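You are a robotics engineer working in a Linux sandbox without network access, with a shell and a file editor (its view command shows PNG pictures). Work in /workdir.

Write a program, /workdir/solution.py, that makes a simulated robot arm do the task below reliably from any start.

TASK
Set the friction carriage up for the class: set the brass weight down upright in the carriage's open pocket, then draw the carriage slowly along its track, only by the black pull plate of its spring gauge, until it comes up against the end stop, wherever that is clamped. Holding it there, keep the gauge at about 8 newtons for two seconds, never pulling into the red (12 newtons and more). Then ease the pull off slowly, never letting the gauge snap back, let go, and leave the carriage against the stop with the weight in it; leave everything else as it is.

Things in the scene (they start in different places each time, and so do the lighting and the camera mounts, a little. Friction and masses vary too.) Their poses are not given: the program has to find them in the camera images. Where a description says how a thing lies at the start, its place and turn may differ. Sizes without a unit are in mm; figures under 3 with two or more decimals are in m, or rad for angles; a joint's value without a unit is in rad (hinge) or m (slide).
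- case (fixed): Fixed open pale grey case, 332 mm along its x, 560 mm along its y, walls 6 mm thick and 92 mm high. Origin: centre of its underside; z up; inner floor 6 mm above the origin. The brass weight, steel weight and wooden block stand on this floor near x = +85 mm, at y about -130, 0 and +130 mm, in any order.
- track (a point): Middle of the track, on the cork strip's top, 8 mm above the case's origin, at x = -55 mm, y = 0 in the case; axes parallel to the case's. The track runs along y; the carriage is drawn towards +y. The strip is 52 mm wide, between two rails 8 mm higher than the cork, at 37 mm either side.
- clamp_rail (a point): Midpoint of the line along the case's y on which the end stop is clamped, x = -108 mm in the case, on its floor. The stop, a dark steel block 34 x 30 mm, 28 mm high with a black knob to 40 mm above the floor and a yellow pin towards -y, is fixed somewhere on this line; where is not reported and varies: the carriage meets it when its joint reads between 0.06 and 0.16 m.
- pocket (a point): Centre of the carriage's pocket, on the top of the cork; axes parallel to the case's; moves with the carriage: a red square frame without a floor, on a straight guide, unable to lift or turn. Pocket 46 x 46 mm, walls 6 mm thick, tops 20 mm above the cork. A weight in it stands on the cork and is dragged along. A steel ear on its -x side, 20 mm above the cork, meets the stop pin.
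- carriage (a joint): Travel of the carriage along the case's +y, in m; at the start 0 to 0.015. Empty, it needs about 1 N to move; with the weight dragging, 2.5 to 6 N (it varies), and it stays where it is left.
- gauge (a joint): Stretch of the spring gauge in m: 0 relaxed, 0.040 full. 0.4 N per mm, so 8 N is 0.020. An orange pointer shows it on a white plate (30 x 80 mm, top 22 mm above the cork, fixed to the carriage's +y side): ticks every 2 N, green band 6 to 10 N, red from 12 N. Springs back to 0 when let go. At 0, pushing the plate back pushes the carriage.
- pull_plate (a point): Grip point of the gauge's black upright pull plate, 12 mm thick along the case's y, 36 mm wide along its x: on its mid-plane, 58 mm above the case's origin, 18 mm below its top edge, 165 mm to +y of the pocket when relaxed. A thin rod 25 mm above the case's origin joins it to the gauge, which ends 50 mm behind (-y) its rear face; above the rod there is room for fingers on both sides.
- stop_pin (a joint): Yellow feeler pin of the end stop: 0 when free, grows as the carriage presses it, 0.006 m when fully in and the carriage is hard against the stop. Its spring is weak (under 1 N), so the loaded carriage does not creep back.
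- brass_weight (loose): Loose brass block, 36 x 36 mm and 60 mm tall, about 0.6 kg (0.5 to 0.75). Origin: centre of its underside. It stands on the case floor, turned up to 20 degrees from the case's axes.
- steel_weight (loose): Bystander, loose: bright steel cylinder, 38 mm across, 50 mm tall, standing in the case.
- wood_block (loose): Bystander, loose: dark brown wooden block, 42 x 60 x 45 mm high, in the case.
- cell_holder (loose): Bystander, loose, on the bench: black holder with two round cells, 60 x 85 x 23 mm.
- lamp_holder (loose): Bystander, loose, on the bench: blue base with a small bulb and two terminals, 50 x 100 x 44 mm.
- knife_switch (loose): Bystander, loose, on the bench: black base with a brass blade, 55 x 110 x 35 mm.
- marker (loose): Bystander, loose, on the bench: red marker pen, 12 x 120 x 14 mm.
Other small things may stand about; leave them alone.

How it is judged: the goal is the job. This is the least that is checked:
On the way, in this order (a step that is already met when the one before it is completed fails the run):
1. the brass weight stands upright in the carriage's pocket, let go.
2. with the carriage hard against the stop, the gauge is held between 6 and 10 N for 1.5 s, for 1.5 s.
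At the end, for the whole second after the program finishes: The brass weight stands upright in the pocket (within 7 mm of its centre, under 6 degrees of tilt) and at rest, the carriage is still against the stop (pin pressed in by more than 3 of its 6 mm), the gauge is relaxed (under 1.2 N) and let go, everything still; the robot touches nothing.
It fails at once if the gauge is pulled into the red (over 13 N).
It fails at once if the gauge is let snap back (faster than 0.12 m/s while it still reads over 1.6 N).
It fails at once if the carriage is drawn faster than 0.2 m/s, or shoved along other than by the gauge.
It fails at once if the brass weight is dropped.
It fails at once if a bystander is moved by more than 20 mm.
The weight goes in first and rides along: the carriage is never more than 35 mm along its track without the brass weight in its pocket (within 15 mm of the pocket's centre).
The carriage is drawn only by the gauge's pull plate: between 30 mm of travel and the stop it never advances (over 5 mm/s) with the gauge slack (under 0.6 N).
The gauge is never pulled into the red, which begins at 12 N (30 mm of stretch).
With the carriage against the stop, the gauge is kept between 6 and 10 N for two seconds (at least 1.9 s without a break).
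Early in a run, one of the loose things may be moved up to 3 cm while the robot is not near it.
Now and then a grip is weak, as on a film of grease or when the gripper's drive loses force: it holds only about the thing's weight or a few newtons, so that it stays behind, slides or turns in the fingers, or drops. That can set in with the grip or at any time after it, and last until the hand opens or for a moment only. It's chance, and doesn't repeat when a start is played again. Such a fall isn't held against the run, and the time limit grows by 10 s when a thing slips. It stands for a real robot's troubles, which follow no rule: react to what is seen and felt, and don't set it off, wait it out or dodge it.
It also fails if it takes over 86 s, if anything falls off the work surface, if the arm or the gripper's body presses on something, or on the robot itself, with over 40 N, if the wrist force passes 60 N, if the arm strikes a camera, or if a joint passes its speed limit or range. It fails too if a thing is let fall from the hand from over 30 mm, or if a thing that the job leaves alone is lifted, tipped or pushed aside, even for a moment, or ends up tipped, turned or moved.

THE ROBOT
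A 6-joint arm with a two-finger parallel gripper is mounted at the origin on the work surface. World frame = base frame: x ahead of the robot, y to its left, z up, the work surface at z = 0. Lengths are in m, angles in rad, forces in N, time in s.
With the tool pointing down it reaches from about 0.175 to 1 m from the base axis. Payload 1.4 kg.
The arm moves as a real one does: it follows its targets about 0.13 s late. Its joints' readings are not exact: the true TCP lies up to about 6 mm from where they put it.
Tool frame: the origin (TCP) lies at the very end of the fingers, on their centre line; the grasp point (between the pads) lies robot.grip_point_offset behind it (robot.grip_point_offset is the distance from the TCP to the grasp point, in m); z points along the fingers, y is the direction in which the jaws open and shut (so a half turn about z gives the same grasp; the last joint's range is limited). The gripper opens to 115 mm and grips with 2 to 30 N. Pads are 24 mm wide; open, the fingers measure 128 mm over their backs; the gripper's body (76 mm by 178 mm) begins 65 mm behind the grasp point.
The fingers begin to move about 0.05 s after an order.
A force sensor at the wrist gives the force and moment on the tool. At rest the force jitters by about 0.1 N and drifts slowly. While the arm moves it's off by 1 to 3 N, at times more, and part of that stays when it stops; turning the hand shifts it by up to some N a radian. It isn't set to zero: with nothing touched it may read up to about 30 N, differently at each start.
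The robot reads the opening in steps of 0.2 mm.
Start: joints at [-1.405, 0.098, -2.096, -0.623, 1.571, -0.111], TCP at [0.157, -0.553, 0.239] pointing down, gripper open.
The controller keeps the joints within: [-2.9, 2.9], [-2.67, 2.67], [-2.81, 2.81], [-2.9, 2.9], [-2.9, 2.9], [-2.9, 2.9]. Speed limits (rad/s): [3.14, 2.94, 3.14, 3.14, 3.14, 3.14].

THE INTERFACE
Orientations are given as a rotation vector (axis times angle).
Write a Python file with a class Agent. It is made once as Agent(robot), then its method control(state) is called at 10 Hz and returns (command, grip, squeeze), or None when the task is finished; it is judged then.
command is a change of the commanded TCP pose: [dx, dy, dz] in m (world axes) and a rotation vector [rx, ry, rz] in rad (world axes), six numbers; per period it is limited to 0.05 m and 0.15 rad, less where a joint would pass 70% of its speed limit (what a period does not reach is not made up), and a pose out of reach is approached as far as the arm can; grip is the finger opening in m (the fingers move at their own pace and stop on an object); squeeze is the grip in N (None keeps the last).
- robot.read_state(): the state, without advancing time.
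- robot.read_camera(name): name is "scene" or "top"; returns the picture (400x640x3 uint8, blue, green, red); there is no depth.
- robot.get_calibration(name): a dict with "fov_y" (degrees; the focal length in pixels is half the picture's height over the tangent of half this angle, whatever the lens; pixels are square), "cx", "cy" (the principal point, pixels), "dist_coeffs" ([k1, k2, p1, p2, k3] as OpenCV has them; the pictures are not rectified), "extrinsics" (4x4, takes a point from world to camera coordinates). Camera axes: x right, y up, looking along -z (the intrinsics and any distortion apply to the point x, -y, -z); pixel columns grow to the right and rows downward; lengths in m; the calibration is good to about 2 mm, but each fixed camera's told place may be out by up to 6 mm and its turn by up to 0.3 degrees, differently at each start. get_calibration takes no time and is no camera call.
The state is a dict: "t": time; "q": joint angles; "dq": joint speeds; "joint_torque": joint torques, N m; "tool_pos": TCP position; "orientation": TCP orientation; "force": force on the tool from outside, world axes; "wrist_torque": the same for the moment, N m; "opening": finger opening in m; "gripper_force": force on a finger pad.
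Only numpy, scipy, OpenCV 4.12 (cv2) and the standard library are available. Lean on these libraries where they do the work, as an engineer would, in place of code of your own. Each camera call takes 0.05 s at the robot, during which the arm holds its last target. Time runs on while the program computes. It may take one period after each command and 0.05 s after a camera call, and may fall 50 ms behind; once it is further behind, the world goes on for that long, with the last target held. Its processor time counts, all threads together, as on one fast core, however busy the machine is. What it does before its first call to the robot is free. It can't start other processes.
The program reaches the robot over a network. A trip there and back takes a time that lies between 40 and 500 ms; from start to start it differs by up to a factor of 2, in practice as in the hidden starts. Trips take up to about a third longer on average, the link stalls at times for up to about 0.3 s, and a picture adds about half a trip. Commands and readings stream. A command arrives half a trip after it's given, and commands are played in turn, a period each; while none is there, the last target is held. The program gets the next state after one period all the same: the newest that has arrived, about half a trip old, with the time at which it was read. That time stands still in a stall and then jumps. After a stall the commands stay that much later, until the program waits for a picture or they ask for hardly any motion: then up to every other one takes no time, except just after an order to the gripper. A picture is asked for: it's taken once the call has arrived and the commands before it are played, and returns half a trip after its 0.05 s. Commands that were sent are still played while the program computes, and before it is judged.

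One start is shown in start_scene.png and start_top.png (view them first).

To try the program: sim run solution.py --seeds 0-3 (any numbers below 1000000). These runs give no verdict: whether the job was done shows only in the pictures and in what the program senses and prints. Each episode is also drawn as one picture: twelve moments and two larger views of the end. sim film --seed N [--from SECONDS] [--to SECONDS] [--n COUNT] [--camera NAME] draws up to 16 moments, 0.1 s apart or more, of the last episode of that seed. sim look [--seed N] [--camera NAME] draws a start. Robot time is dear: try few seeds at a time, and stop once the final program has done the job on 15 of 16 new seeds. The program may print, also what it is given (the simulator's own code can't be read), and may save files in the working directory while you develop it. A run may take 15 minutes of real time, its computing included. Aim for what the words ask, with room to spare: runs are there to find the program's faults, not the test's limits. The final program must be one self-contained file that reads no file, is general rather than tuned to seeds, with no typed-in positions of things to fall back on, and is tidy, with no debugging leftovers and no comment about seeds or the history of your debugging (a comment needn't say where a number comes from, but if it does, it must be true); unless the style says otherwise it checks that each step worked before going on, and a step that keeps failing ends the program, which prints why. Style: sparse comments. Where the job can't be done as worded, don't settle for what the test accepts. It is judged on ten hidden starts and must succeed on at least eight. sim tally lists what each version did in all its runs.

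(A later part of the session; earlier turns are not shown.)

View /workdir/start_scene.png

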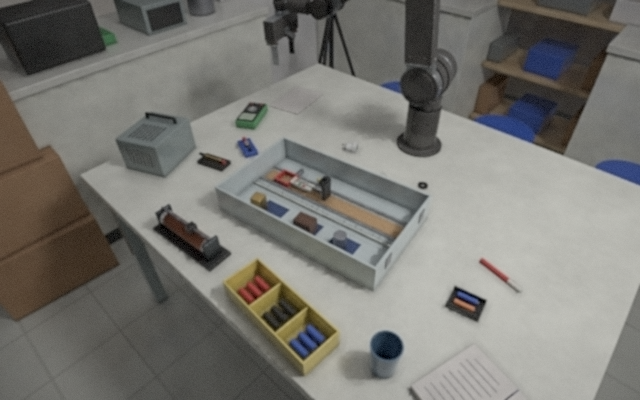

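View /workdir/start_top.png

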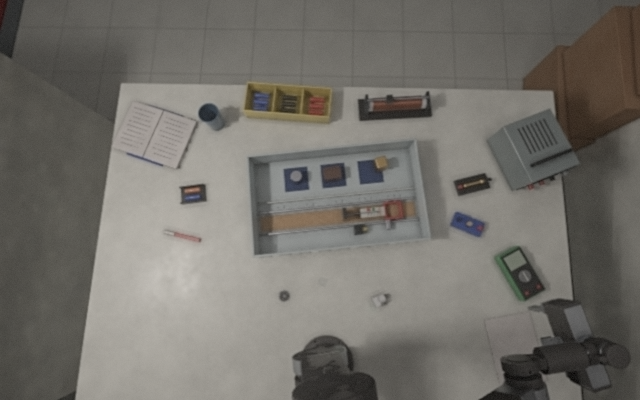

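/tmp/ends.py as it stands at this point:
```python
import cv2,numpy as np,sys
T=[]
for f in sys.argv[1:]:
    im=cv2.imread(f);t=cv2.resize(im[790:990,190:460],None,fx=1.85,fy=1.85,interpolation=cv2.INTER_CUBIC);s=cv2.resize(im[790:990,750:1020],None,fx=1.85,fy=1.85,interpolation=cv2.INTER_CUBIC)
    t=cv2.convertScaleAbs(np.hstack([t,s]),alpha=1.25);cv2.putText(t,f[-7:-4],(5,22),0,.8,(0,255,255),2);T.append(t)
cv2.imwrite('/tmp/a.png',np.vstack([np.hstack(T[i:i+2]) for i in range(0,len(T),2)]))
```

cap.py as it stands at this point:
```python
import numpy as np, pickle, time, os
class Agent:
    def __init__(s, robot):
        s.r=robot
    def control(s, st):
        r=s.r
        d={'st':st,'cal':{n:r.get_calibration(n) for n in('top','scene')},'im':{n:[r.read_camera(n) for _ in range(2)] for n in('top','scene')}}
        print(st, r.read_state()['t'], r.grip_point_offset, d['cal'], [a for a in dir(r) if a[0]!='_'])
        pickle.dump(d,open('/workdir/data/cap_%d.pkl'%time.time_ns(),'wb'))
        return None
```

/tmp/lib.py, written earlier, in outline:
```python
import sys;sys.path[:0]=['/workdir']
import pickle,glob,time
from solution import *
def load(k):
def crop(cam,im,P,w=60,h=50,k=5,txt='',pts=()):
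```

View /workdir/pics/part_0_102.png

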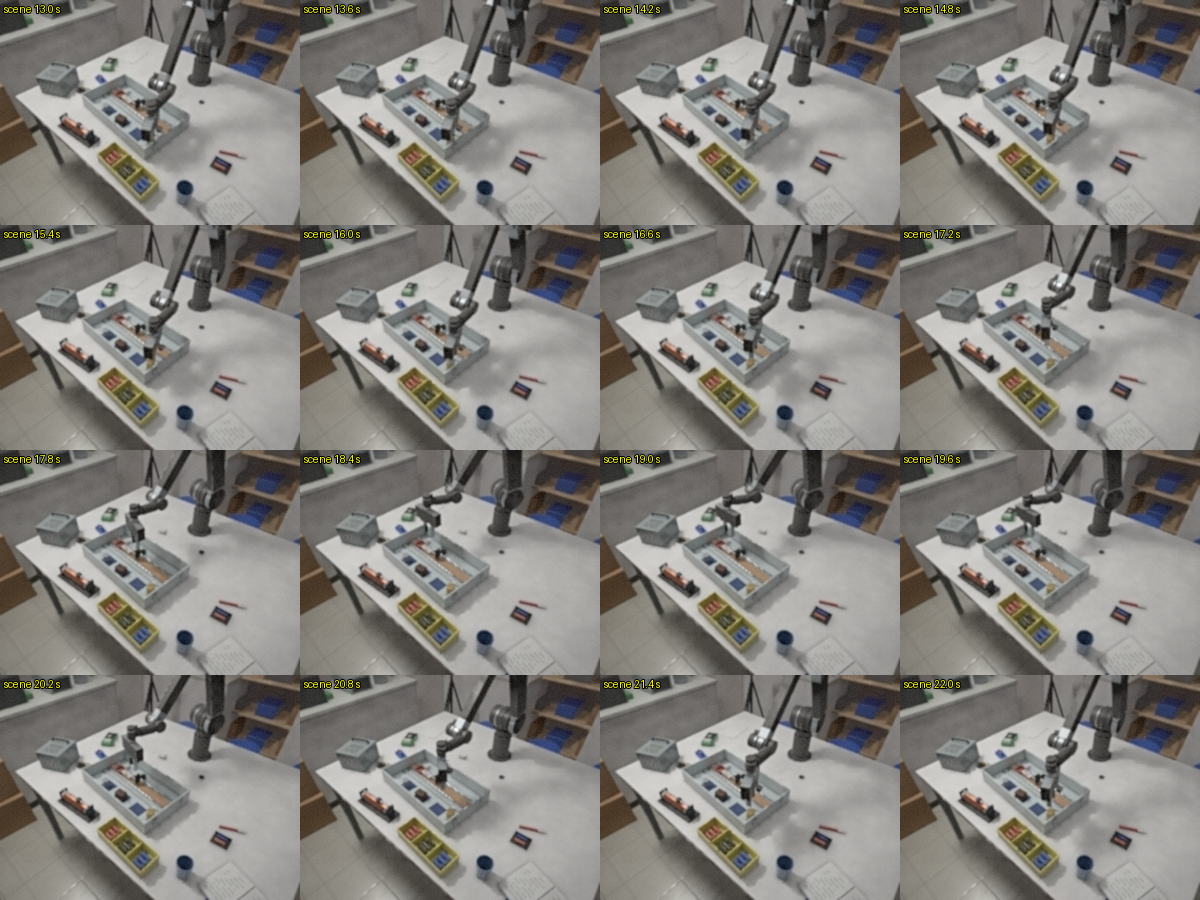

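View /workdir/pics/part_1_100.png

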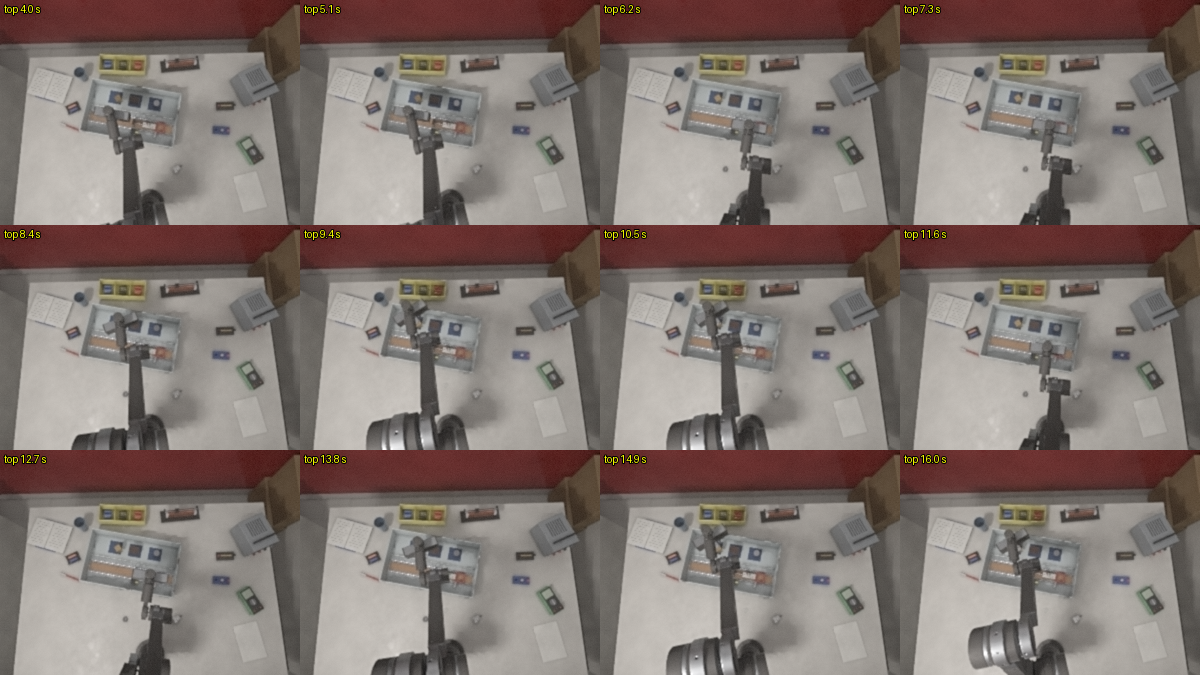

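```bash
cd /workdir; sim run solution.py --seeds 108-115; python3 /tmp/ends.py $(for s in 108 109 110 111 112 113 114 115; do ls -t pics/film_*_$s.png | head -1; done)
```

View /tmp/a.png

```text
seed 108: ran (41.58 s, 1.28 s of it while the program computed)
  peaks (forces smoothed over 0.04 s; joint_speed as a share of its limit): {'wrist_N': 8.82, 'joint_speed': 0.37}
  printed:
    The weight stands in the pocket.
    Gauge held: 8.0 N by the carriage, 8.2 by the stop, 8.0 felt.
    Done: the loaded carriage is seen +0.1 mm from the stop.
seed 109: ran (2.78 s, 0.42 s of it while the program computed)
  peaks (forces smoothed over 0.04 s; joint_speed as a share of its limit): {'wrist_N': 0.02, 'joint_speed': 0.0}
  printed:
    Giving up at 0.0 s: the case, the carriage or the stop cannot be made out
seed 110: ran (45.84 s, 0.94 s of it while the program computed)
  peaks (forces smoothed over 0.04 s; joint_speed as a share of its limit): {'wrist_N': 11.75, 'joint_speed': 0.36}
  printed:
    The weight stands in the pocket.
    Gauge held: 8.7 N by the carriage, 8.3 by the stop, 7.7 felt.
    Done: the loaded carriage is seen +0.1 mm from the stop.
seed 111: ran (81.07 s, 1.32 s of it while the program computed)
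  peaks (forces smoothed over 0.04 s; joint_speed as a share of its limit): {'wrist_N': 13.18, 'joint_speed': 0.23}
  printed:
    The weight stands in the pocket.
    The pull had to be broken off.
    The pull had to be broken off.
    The pull had to be broken off.
    Giving up at 79.1 s: the gauge could not be held with the carriage at the stop
seed 112: ran (61.89 s, 2.38 s of it while the program computed)
  peaks (forces smoothed over 0.04 s; joint_speed as a share of its limit): {'wrist_N': 16.62, 'joint_speed': 0.23}
  printed:
    The weight is no longer where it was seen.
    The weight did not come up.
    The weight stands in the pocket.
    Gauge held: 7.8 N by the carriage, 8.3 by the stop, 7.6 felt.
    Done: the loaded carriage is seen +0.6 mm from the stop.
seed 113: ran (42.93 s, 1.46 s of it while the program computed)
  peaks (forces smoothed over 0.04 s; joint_speed as a share of its limit): {'wrist_N': 8.86, 'joint_speed': 0.21}
  printed:
    The weight stands in the pocket.
    Gauge held: 9.0 N by the carriage, 8.2 by the stop, 8.5 felt.
    Done: the loaded carriage is seen -1.9 mm from the stop.
seed 114: ran (42.45 s, 1.27 s of it while the program computed)
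  peaks (forces smoothed over 0.04 s; joint_speed as a share of its limit): {'wrist_N': 10.2, 'joint_speed': 0.32}
  printed:
    The weight stands in the pocket.
    Gauge held: 8.0 N by the carriage, 8.2 by the stop, 8.0 felt.
    Done: the loaded carriage is seen +0.3 mm from the stop.
seed 115: ran (44.51 s, 1.23 s of it while the program computed)
  peaks (forces smoothed over 0.04 s; joint_speed as a share of its limit): {'wrist_N': 10.85, 'joint_speed': 0.4}
  printed:
    The weight stands in the pocket.
    Gauge held: 8.3 N by the carriage, 8.2 by the stop, 7.1 felt.
    Done: the loaded carriage is seen -0.0 mm from the stop.
seed 108 drawn, picture: /workdir/pics/film_54_108.png
seed 110 drawn, picture: /workdir/pics/film_54_110.png
seed 111 drawn, picture: /workdir/pics/film_54_111.png
seed 112 drawn, picture: /workdir/pics/film_54_112.png
seed 113 drawn, picture: /workdir/pics/film_54_113.png
seed 114 drawn, picture: /workdir/pics/film_54_114.png
seed 115 drawn, picture: /workdir/pics/film_54_115.png
8 run
ls: cannot access 'pics/film_*_109.png': No such file or directory
Traceback (most recent call last):
  File "/tmp/ends.py", line 6, in <module>
    cv2.imwrite('/tmp/a.png',np.vstack([np.hstack(T[i:i+2]) for i in range(0,len(T),2)]))
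                             ~~~~~~~~~^^^^^^^^^^^^^^^^^^^^^^^^^^^^^^^^^^^^^^^^^^^^^^^^^^
ValueError: all the input array dimensions except for the concatenation axis must match exactly, but along dimension 1, the array at index 0 has size 2000 and the array at index 3 has size 1000
```

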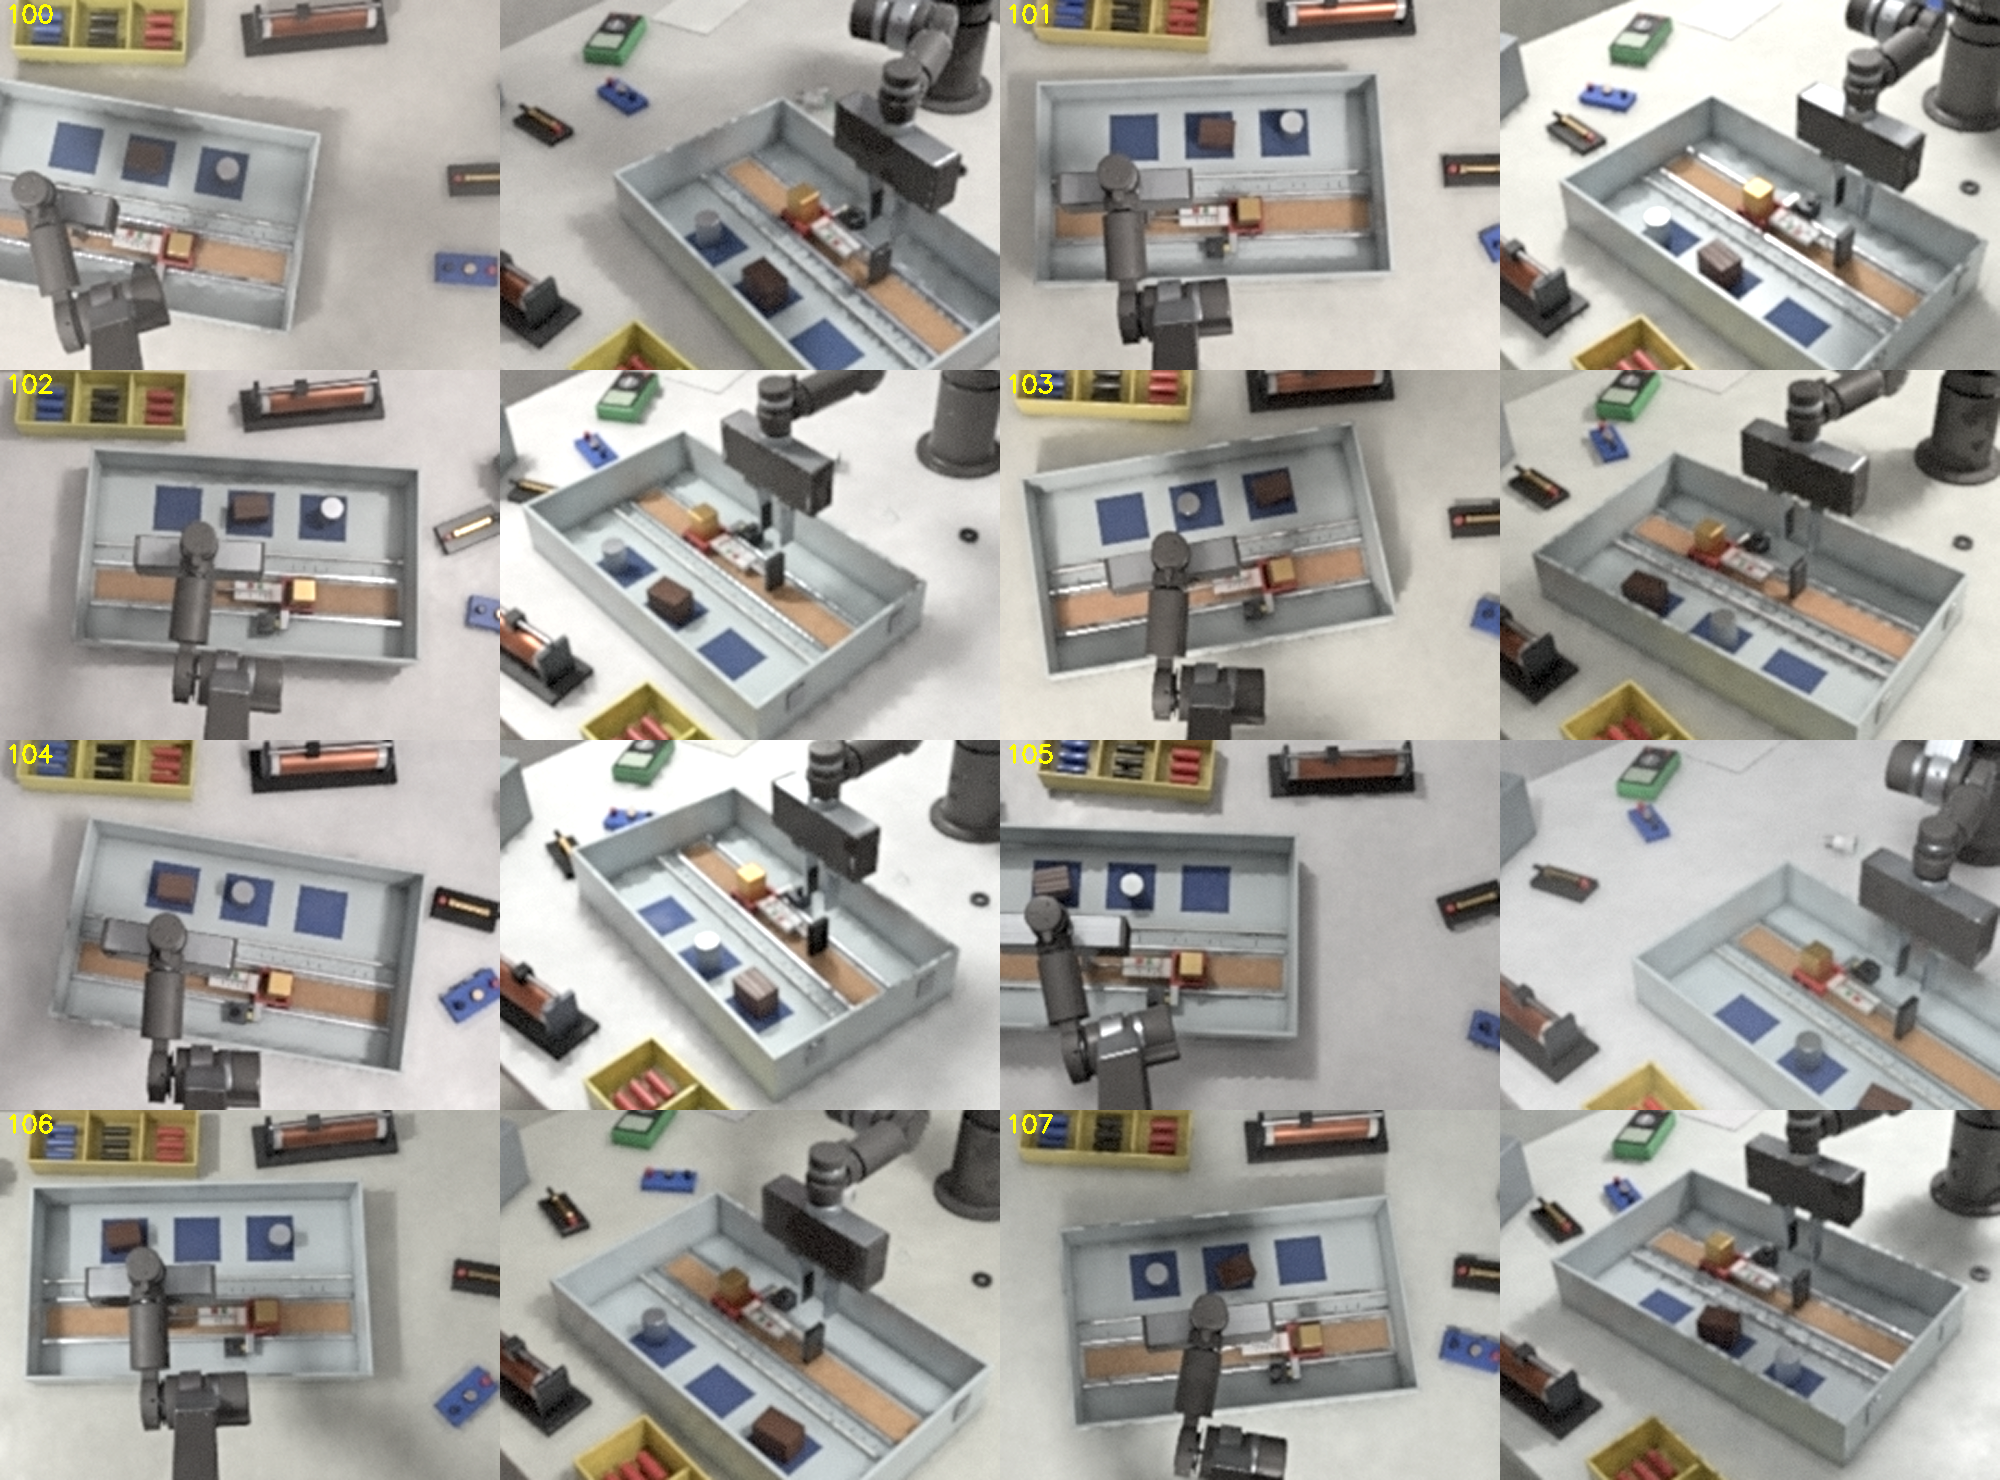

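```bash
cd /workdir; mkdir -p data/c2; cat > cap.py <<'E'
import pickle, time
class Agent:
    def __init__(s, robot): s.r=robot
    def control(s, st):
        r=s.r
        d={'cal':{n:r.get_calibration(n) for n in('top','scene')},'im':{n:[r.read_camera(n)] for n in('top','scene')}}
        f='/workdir/data/c2/%d.pkl'%time.time_ns(); print(f); pickle.dump(d,open(f,'wb'))
E
sim run cap.py --seeds 109,111,100,112,20-47 | awk '/^seed .*ran/{s=$2; sub(":","",s)} /c2/{print "mv",$1,"/workdir/data/c2/s" s ".pkl"}' | sh
cat > /tmp/t19.py <<'E'
from lib import *
import os
tl=[];out={}
for f in sorted(glob.glob('/workdir/data/c2/s*.pkl')):
    d=pickle.load(open(f,'rb'));k=os.path.basename(f)[1:-4];p={n:d['im'][n][0].astype('f4') for n in d['cal']}
    T,C,a=locate_case({n:Camera(c) for n,c in d['cal'].items()},p);out[k]=(C,p)
    pk,b=locate_pocket(C,p,(-.22,-.15));st,c=locate_stop(C['top'],p['top']);n=find_brass(C,p);w,e=locate_standing_weight(C,p,n)
    print(k,f'case {a:.2f} pocket {pk*1e3:.1f} {b:.2f}',[round(1e3*float(locate_pocket(C,{m:p[m]},(-.22,-.15))[0]-pk),1) for m in C],f'stop {st*1e3:.1f} {c:.2f} weight',w*[1e3,1e3,1e3,57],f'{e:.2f}',(n-w[:2])*1e3)
    m=np.clip(C['top'].plan(p['top'],np.arange(-.02,-.165,-.001),np.arange(.1,-.24,-.001),STOP_TOP)*1.5,0,255).astype('u1')
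    for y in(st-.015,st+.015): cv2.line(m,(int((.1-y)*1e3),110),(int((.1-y)*1e3),135),(0,255,0))
    for y in(pk-.029,pk+.029): cv2.line(m,(int((.1-y)*1e3),0),(int((.1-y)*1e3),6),(0,255,0))
    cv2.putText(m,k,(3,16),0,.6,(0,255,255),2);tl.append(cv2.resize(m,None,fx=1.45,fy=1.45))
sheet(tl,4);pickle.dump(out,open('/tmp/c2.pkl','wb'))
E
OMP_NUM_THREADS=1 python3 /tmp/t19.py
```

View /tmp/a.png

```text
100 case 0.91 pocket -187.9 1.00 [0.2, -1.0] stop -27.8 0.91 weight [ 76.2 103.6   6.0  41.4] 0.75 [ 1.8 -1.6]
109 case 0.86 pocket -181.9 1.00 [0.5, -1.0] stop -45.1 0.35 weight [ 82.3 149.2   6.0 -37.3] 0.71 [3.7 4.8]
111 case 0.89 pocket -189.5 0.90 [0.2, -1.9] stop -42.6 0.38 weight [115.2  27.9   6.0   5.5] 0.87 [-3.2  0.1]
112 case 0.90 pocket -183.5 1.00 [-0.4, 1.3] stop -35.3 1.00 weight [ 91.2 150.4   6.0  -7.3] 0.59 [-3.2  1.6]
20 case 0.85 pocket -192.3 1.00 [0.3, -1.0] stop -49.8 0.26 weight [ 98.9  89.8   6.0 -17.7] 0.88 [1.1 0.2]
21 case 0.90 pocket -192.5 0.83 [-0.4, 3.3] stop 0.2 0.85 weight [71.3 59.8  6.0  4.5] 0.78 [0.7 0.2]
22 case 0.88 pocket -193.3 0.97 [0.1, -1.7] stop 0.1 0.85 weight [105.5 113.3   6.0 -29.8] 0.86 [-1.5 -3.3]
23 case 0.92 pocket -188.1 1.00 [0.3, -0.7] stop -8.7 0.85 weight [ 90.0 217.4   6.0 -21.8] 0.84 [-2.0  0.6]
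24 case 0.89 pocket -191.0 1.00 [-0.3, 0.9] stop -28.9 0.94 weight [109.5  -4.2   6.0  11.0] 0.80 [ 0.5 -3.8]
25 case 0.90 pocket -187.4 1.00 [0.1, 0.4] stop -54.9 0.88 weight [ 106.4 -148.9    6.0  -67.4] 0.88 [ 1.6 -1.1]
26 case 0.93 pocket -192.7 1.00 [0.3, -0.6] stop -30.1 0.97 weight [ 91.4 221.2   6.0  -8.6] 0.75 [ 2.6 -1.2]
27 case 0.88 pocket -190.0 1.00 [0.1, -0.8] stop -14.2 1.00 weight [ 86.3 179.5   6.0  26.1] 0.85 [3.7 2.5]
28 case 0.87 pocket -189.3 1.00 [0.5, -2.1] stop -46.8 0.97 weight [71.8 32.5  6.0 31.0] 0.78 [0.2 1.5]
29 case 0.88 pocket -189.1 0.87 [-0.3, 1.9] stop -68.7 0.82 weight [ 68.5 -99.0   6.0  -9.8] 0.80 [-2.5  1.0]
30 case 0.87 pocket -193.4 0.83 [0.2, -2.3] stop -7.9 1.00 weight [ 80.9 -43.3   6.0  27.2] 0.72 [ 1.1 -2.7]
31 case 0.87 pocket -186.1 0.97 [0.1, -0.9] stop -65.1 0.82 weight [ 107.1 -162.6    6.0  -16.5] 0.95 [-1.1 -1.4]
32 case 0.79 pocket -189.7 0.73 [0.0, -14.4] stop -2.9 0.97 weight [  71.2 -176.1    6.0   23.0] 0.56 [ 2.8 12.1]
33 case 0.91 pocket -182.1 1.00 [0.2, -0.3] stop -43.8 0.94 weight [  84.8 -139.6    6.0    7.1] 0.80 [ 1.2 -2.4]
34 case 0.88 pocket -193.7 0.73 [1.5, -2.5] stop -14.0 0.88 weight [  75.5 -155.7    6.0   22.4] 0.80 [ 0.5 -2.3]
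35 case 0.91 pocket -188.6 0.97 [0.5, -1.0] stop -68.0 0.85 weight [ 75.3 119.1   6.0  46.6] 0.83 [2.7 0.9]
36 case 0.86 pocket -181.8 1.00 [1.0, -1.0] stop -33.9 0.85 weight [80.3 89.0  6.0 46.2] 0.80 [-0.3 -1.0]
37 case 0.87 pocket -183.9 1.00 [0.1, -0.6] stop -38.5 0.85 weight [69.9 25.7  6.0 -9.5] 0.70 [0.1 4.3]
38 case 0.86 pocket -189.7 1.00 [0.5, -1.2] stop -64.8 0.94 weight [  92.9 -116.2    6.0   -3.0] 0.83 [1.1 0.2]
39 case 0.91 pocket -184.1 0.93 [0.2, -1.7] stop -2.0 0.53 weight [  74.9 -113.6    6.0   30.5] 0.82 [1.1 1.6]
40 case 0.89 pocket -190.6 0.87 [-0.3, 1.8] stop -5.1 0.88 weight [ 83.5 148.6   6.0  52.2] 0.71 [2.5 3.4]
41 case 0.90 pocket -186.1 1.00 [0.8, -1.5] stop -45.3 0.97 weight [74.1 19.1  6.0 29.9] 0.85 [1.9 2.9]
42 case 0.86 pocket -188.4 0.97 [0.8, -2.7] stop 0.7 0.91 weight [  94.4 -136.8    6.0   25.3] 0.86 [ 1.6 -1.2]
43 case 0.90 pocket -187.6 1.00 [0.5, -0.5] stop -52.7 0.91 weight [  85.0 -122.8    6.0   -3.0] 0.72 [ 1.0 -1.2]
44 case 0.89 pocket -185.6 1.00 [-0.4, 0.2] stop -9.5 1.00 weight [ 74.4  10.6   6.0 -16.4] 0.85 [-0.4 -0.6]
45 case 0.89 pocket -191.8 1.00 [0.4, -0.7] stop -13.2 0.97 weight [  73.3  173.3    6.0 -416.8] 0.76 [4.7 6.7]
46 case 0.87 pocket -190.0 0.83 [0.1, -6.3] stop -60.1 0.79 weight [ 91.7 -92.0   6.0 -21.1] 0.63 [0.3 4.0]
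47 case 0.91 pocket -188.4 0.97 [-0.0, 0.8] stop -46.1 1.00 weight [  85.6 -188.9    6.0   47.6] 0.90 [ 0.4 -3.1]
```

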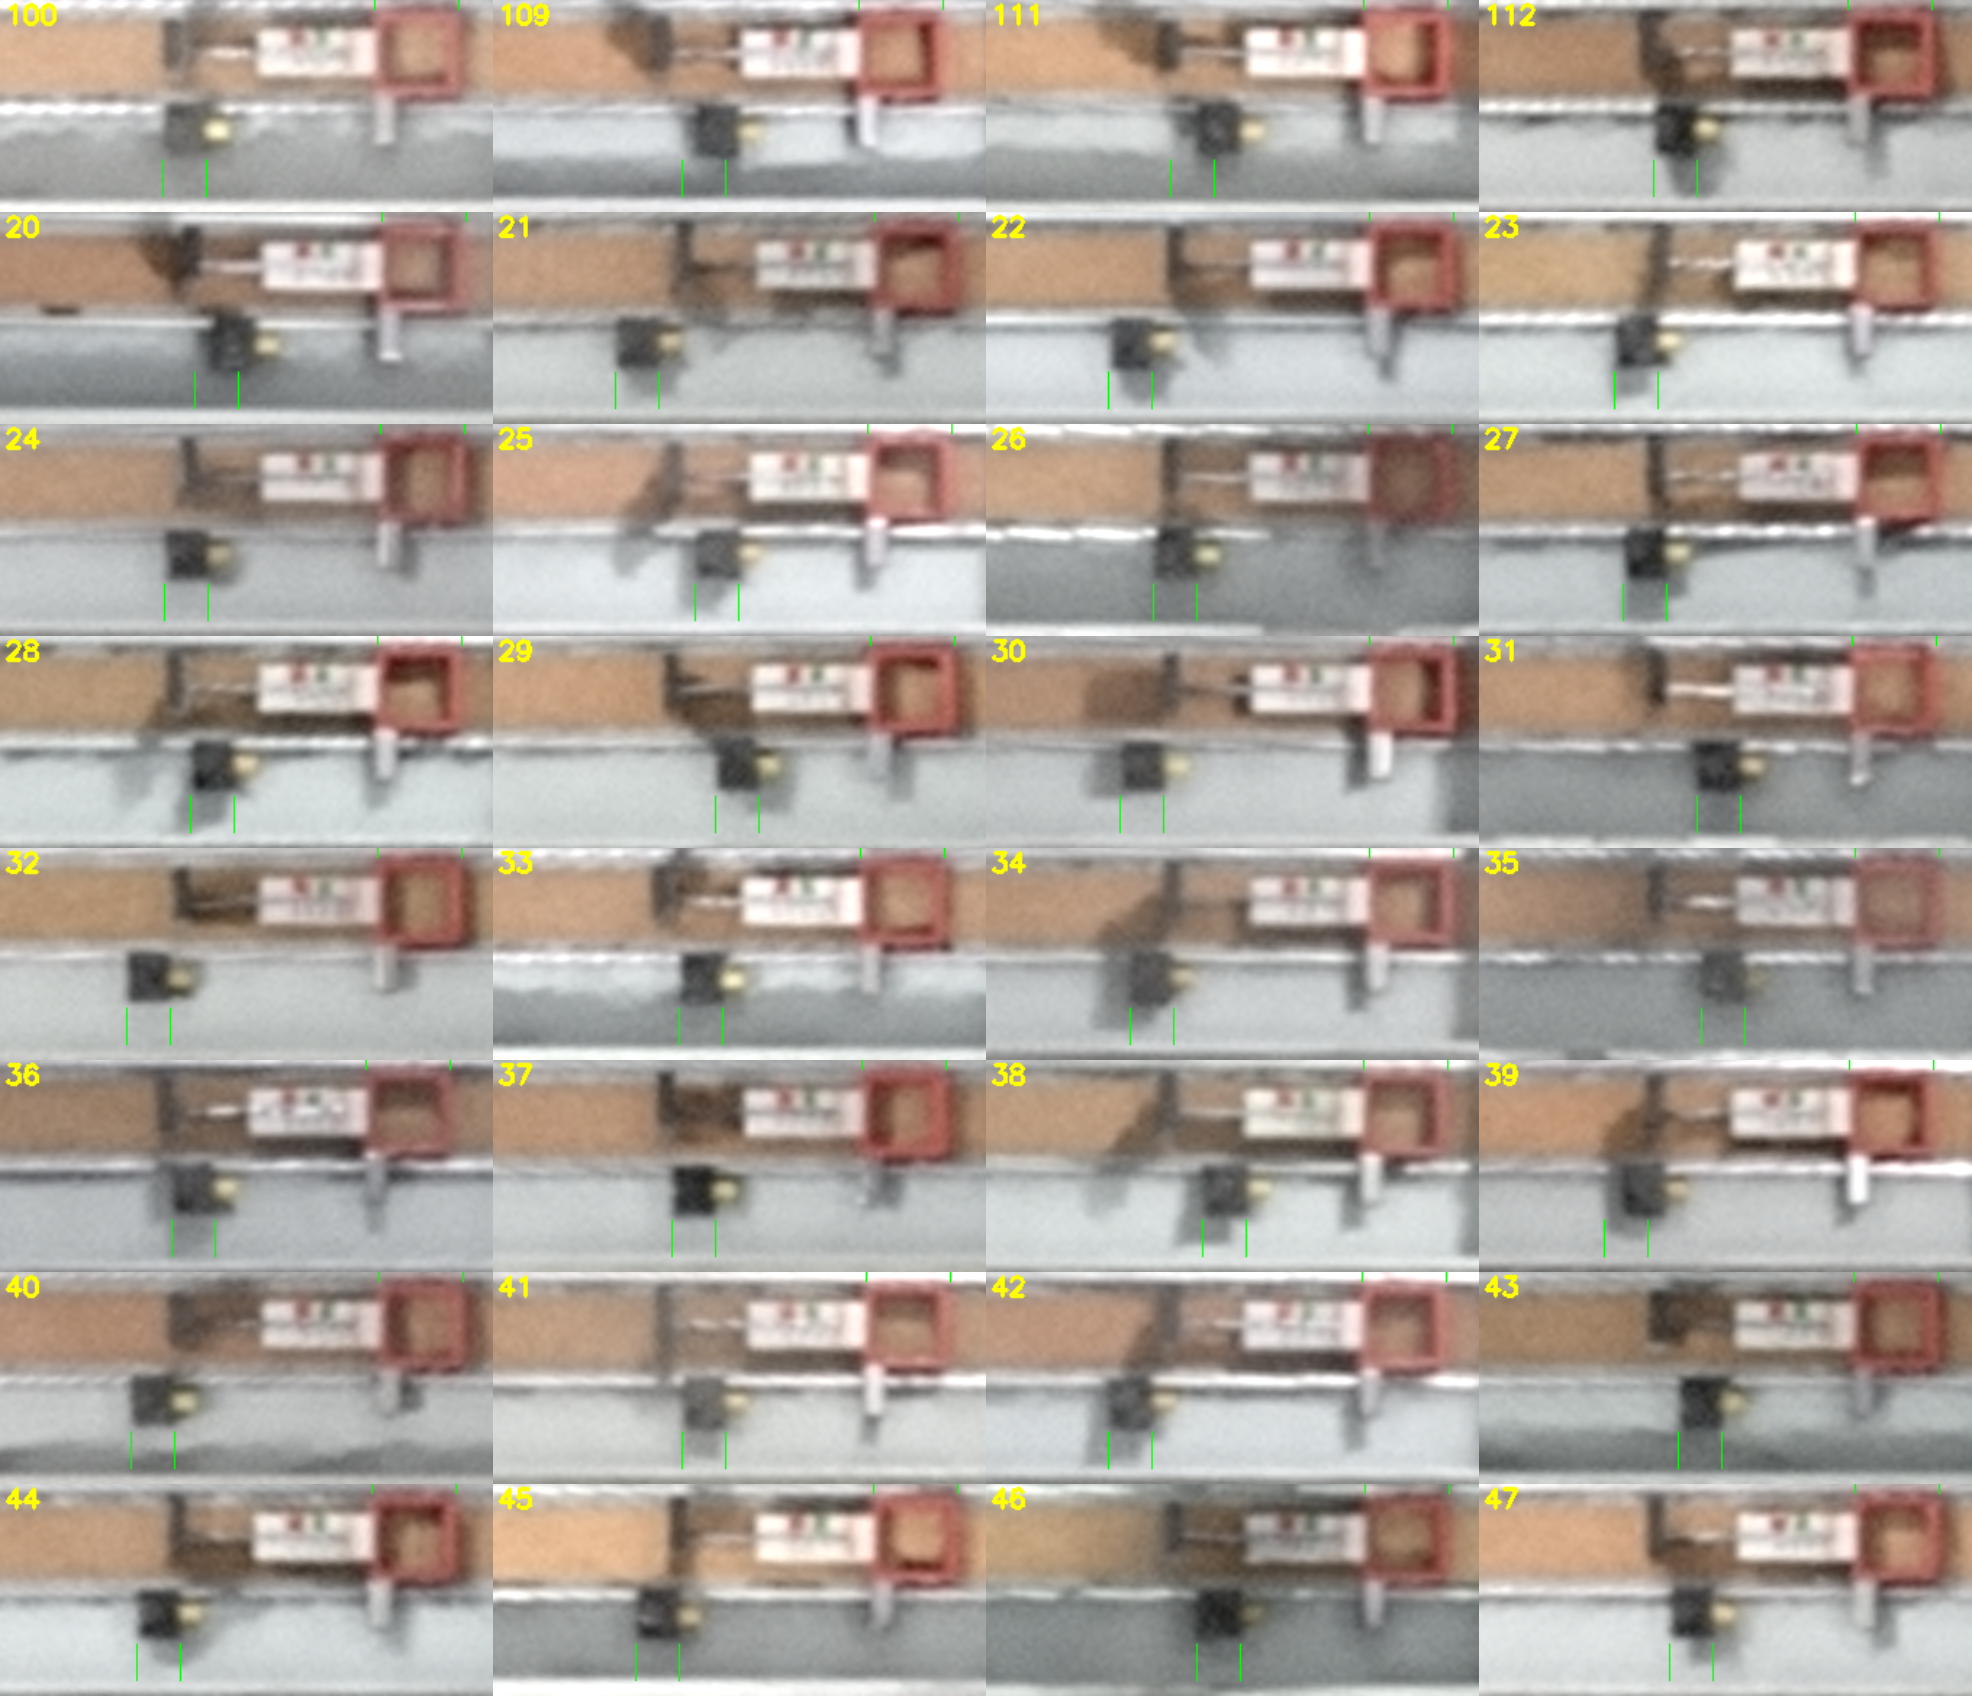

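```bash
cd /workdir; cat > /tmp/t20.py <<'E'
from lib import *
O=pickle.load(open('/tmp/c2.pkl','rb'));tl=[]
for k in('32','46','21','34'):
    C,p=O[k];c=C['scene'];pk=locate_pocket(C,{'top':p['top']},(-.22,-.15))[0]
    P=np.vstack([outline(rectangle(MAT_X,y,FLOOR,MAT_HALF,MAT_HALF),.008)[:,0] for y in MAT_YS]+[outline(rectangle(TRACK_X,0,CORK,.026,.26),.012)[:,0],outline(rectangle(0,0,RIM,.163,.277),.012)[:,0],outline(rectangle(TRACK_X,pk+SCALE_Y,SCALE_TOP,.015,.04),.006)[:,0]])
    tl.append(crop(c,p['scene'],[0,0,.04],w=210,h=160,k=4,txt=k,pts=c.project(P)))
sheet(tl,2)
for k,(C,p) in O.items():
    ys=np.arange(-.14,.08,.001);st,a=locate_stop(C['top'],p['top'])
    pl=C['top'].plan(p['top'],STOP_X+np.linspace(-.004,.004,5),ys,.028).mean(0)
    y=yellowness(pl)+warmth(pl);sc=np.correlate(y,np.r_[[-.5]*14,[1]*14,[-.5]*14],'same')/14;sc[:21]=0;sc[-21:]=0;i=sc.argmax()
    s2=sc.copy();s2[max(0,i-15):i+15]=0
    print(k,f'{st*1e3:.1f} {a:.2f} pin-stop {(ys[i]-.0005-st)*1e3:.1f} peak {sc[i]:.1f} next {s2.max():.1f}')
E
python3 /tmp/t20.py
```

View /tmp/a.png

```text
100 -27.8 0.91 pin-stop -20.7 peak 29.0 next 0.6
109 -45.1 0.35 pin-stop -31.4 peak 26.3 next 1.0
111 -42.6 0.38 pin-stop -40.9 peak 26.1 next 0.4
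112 -35.3 1.00 pin-stop -21.2 peak 25.8 next 0.5
20 -49.8 0.26 pin-stop -34.7 peak 21.7 next 0.7
21 0.2 0.85 pin-stop -21.7 peak 22.5 next 0.5
22 0.1 0.85 pin-stop -21.6 peak 27.5 next 0.6
23 -8.7 0.85 pin-stop -21.8 peak 27.6 next 0.7
24 -28.9 0.94 pin-stop -21.6 peak 20.0 next 0.5
25 -54.9 0.88 pin-stop -23.6 peak 21.4 next 0.3
26 -30.1 0.97 pin-stop -22.4 peak 23.8 next 0.4
27 -14.2 1.00 pin-stop -22.3 peak 25.0 next 0.4
28 -46.8 0.97 pin-stop -21.7 peak 26.6 next 0.3
29 -68.7 0.82 pin-stop -20.8 peak 27.0 next 0.5
30 -7.9 1.00 pin-stop -22.6 peak 25.1 next 0.4
31 -65.1 0.82 pin-stop -23.4 peak 21.7 next 0.6
32 -2.9 0.97 pin-stop -20.6 peak 23.7 next 0.5
33 -43.8 0.94 pin-stop -20.7 peak 29.2 next 0.6
34 -14.0 0.88 pin-stop -20.5 peak 18.5 next 0.5
35 -68.0 0.85 pin-stop -22.5 peak 12.3 next 0.7
36 -33.9 0.85 pin-stop -21.6 peak 25.6 next 0.5
37 -38.5 0.85 pin-stop -21.0 peak 26.4 next 0.6
38 -64.8 0.94 pin-stop -23.7 peak 23.4 next 0.6
39 -2.0 0.53 pin-stop -33.5 peak 19.9 next 0.5
40 -5.1 0.88 pin-stop -20.4 peak 24.1 next 0.7
41 -45.3 0.97 pin-stop -22.2 peak 20.5 next 0.7
42 0.7 0.91 pin-stop -23.2 peak 20.8 next 0.5
43 -52.7 0.91 pin-stop -21.8 peak 23.7 next 0.4
44 -9.5 1.00 pin-stop -21.0 peak 26.2 next 0.7
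45 -13.2 0.97 pin-stop -22.3 peak 23.5 next 0.3
46 -60.1 0.79 pin-stop -24.4 peak 14.9 next 0.7
47 -46.1 1.00 pin-stop -21.4 peak 26.2 next 0.5
```

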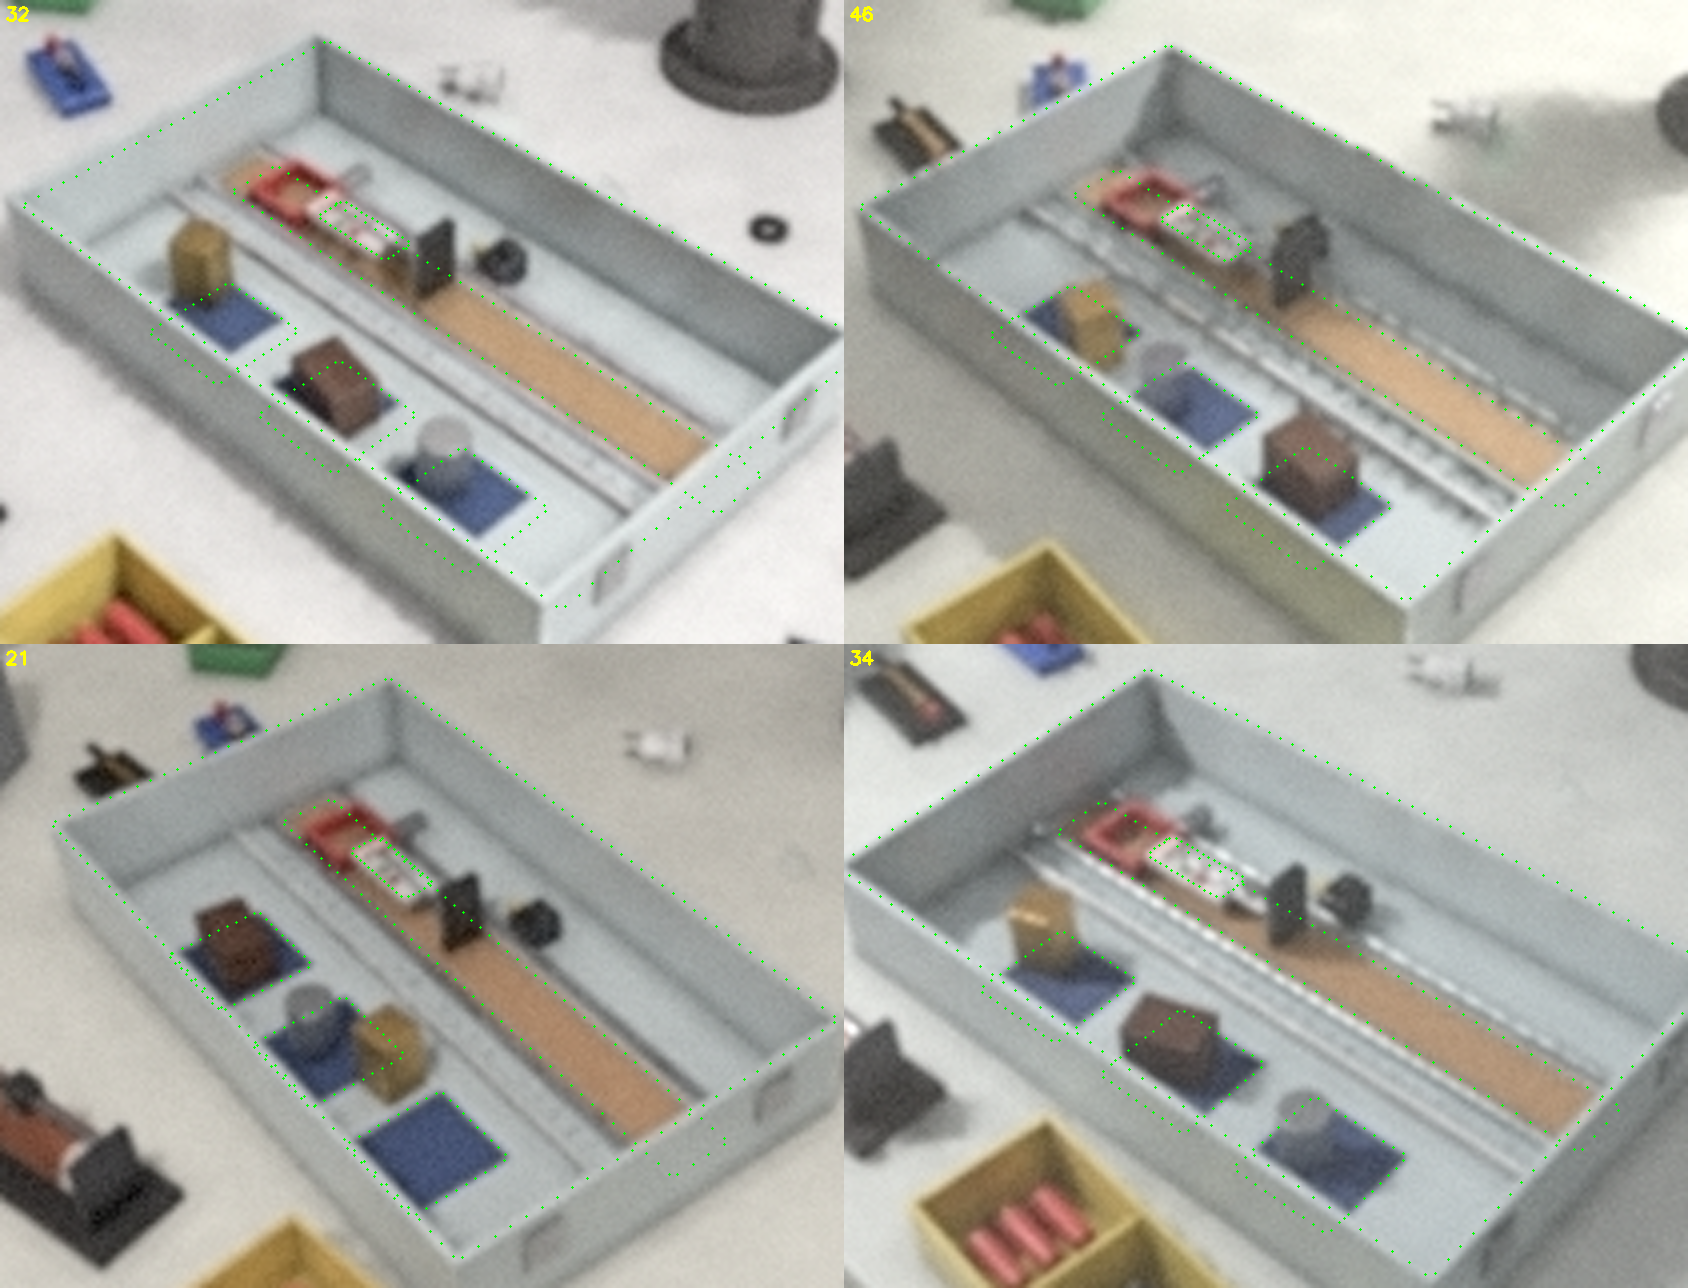

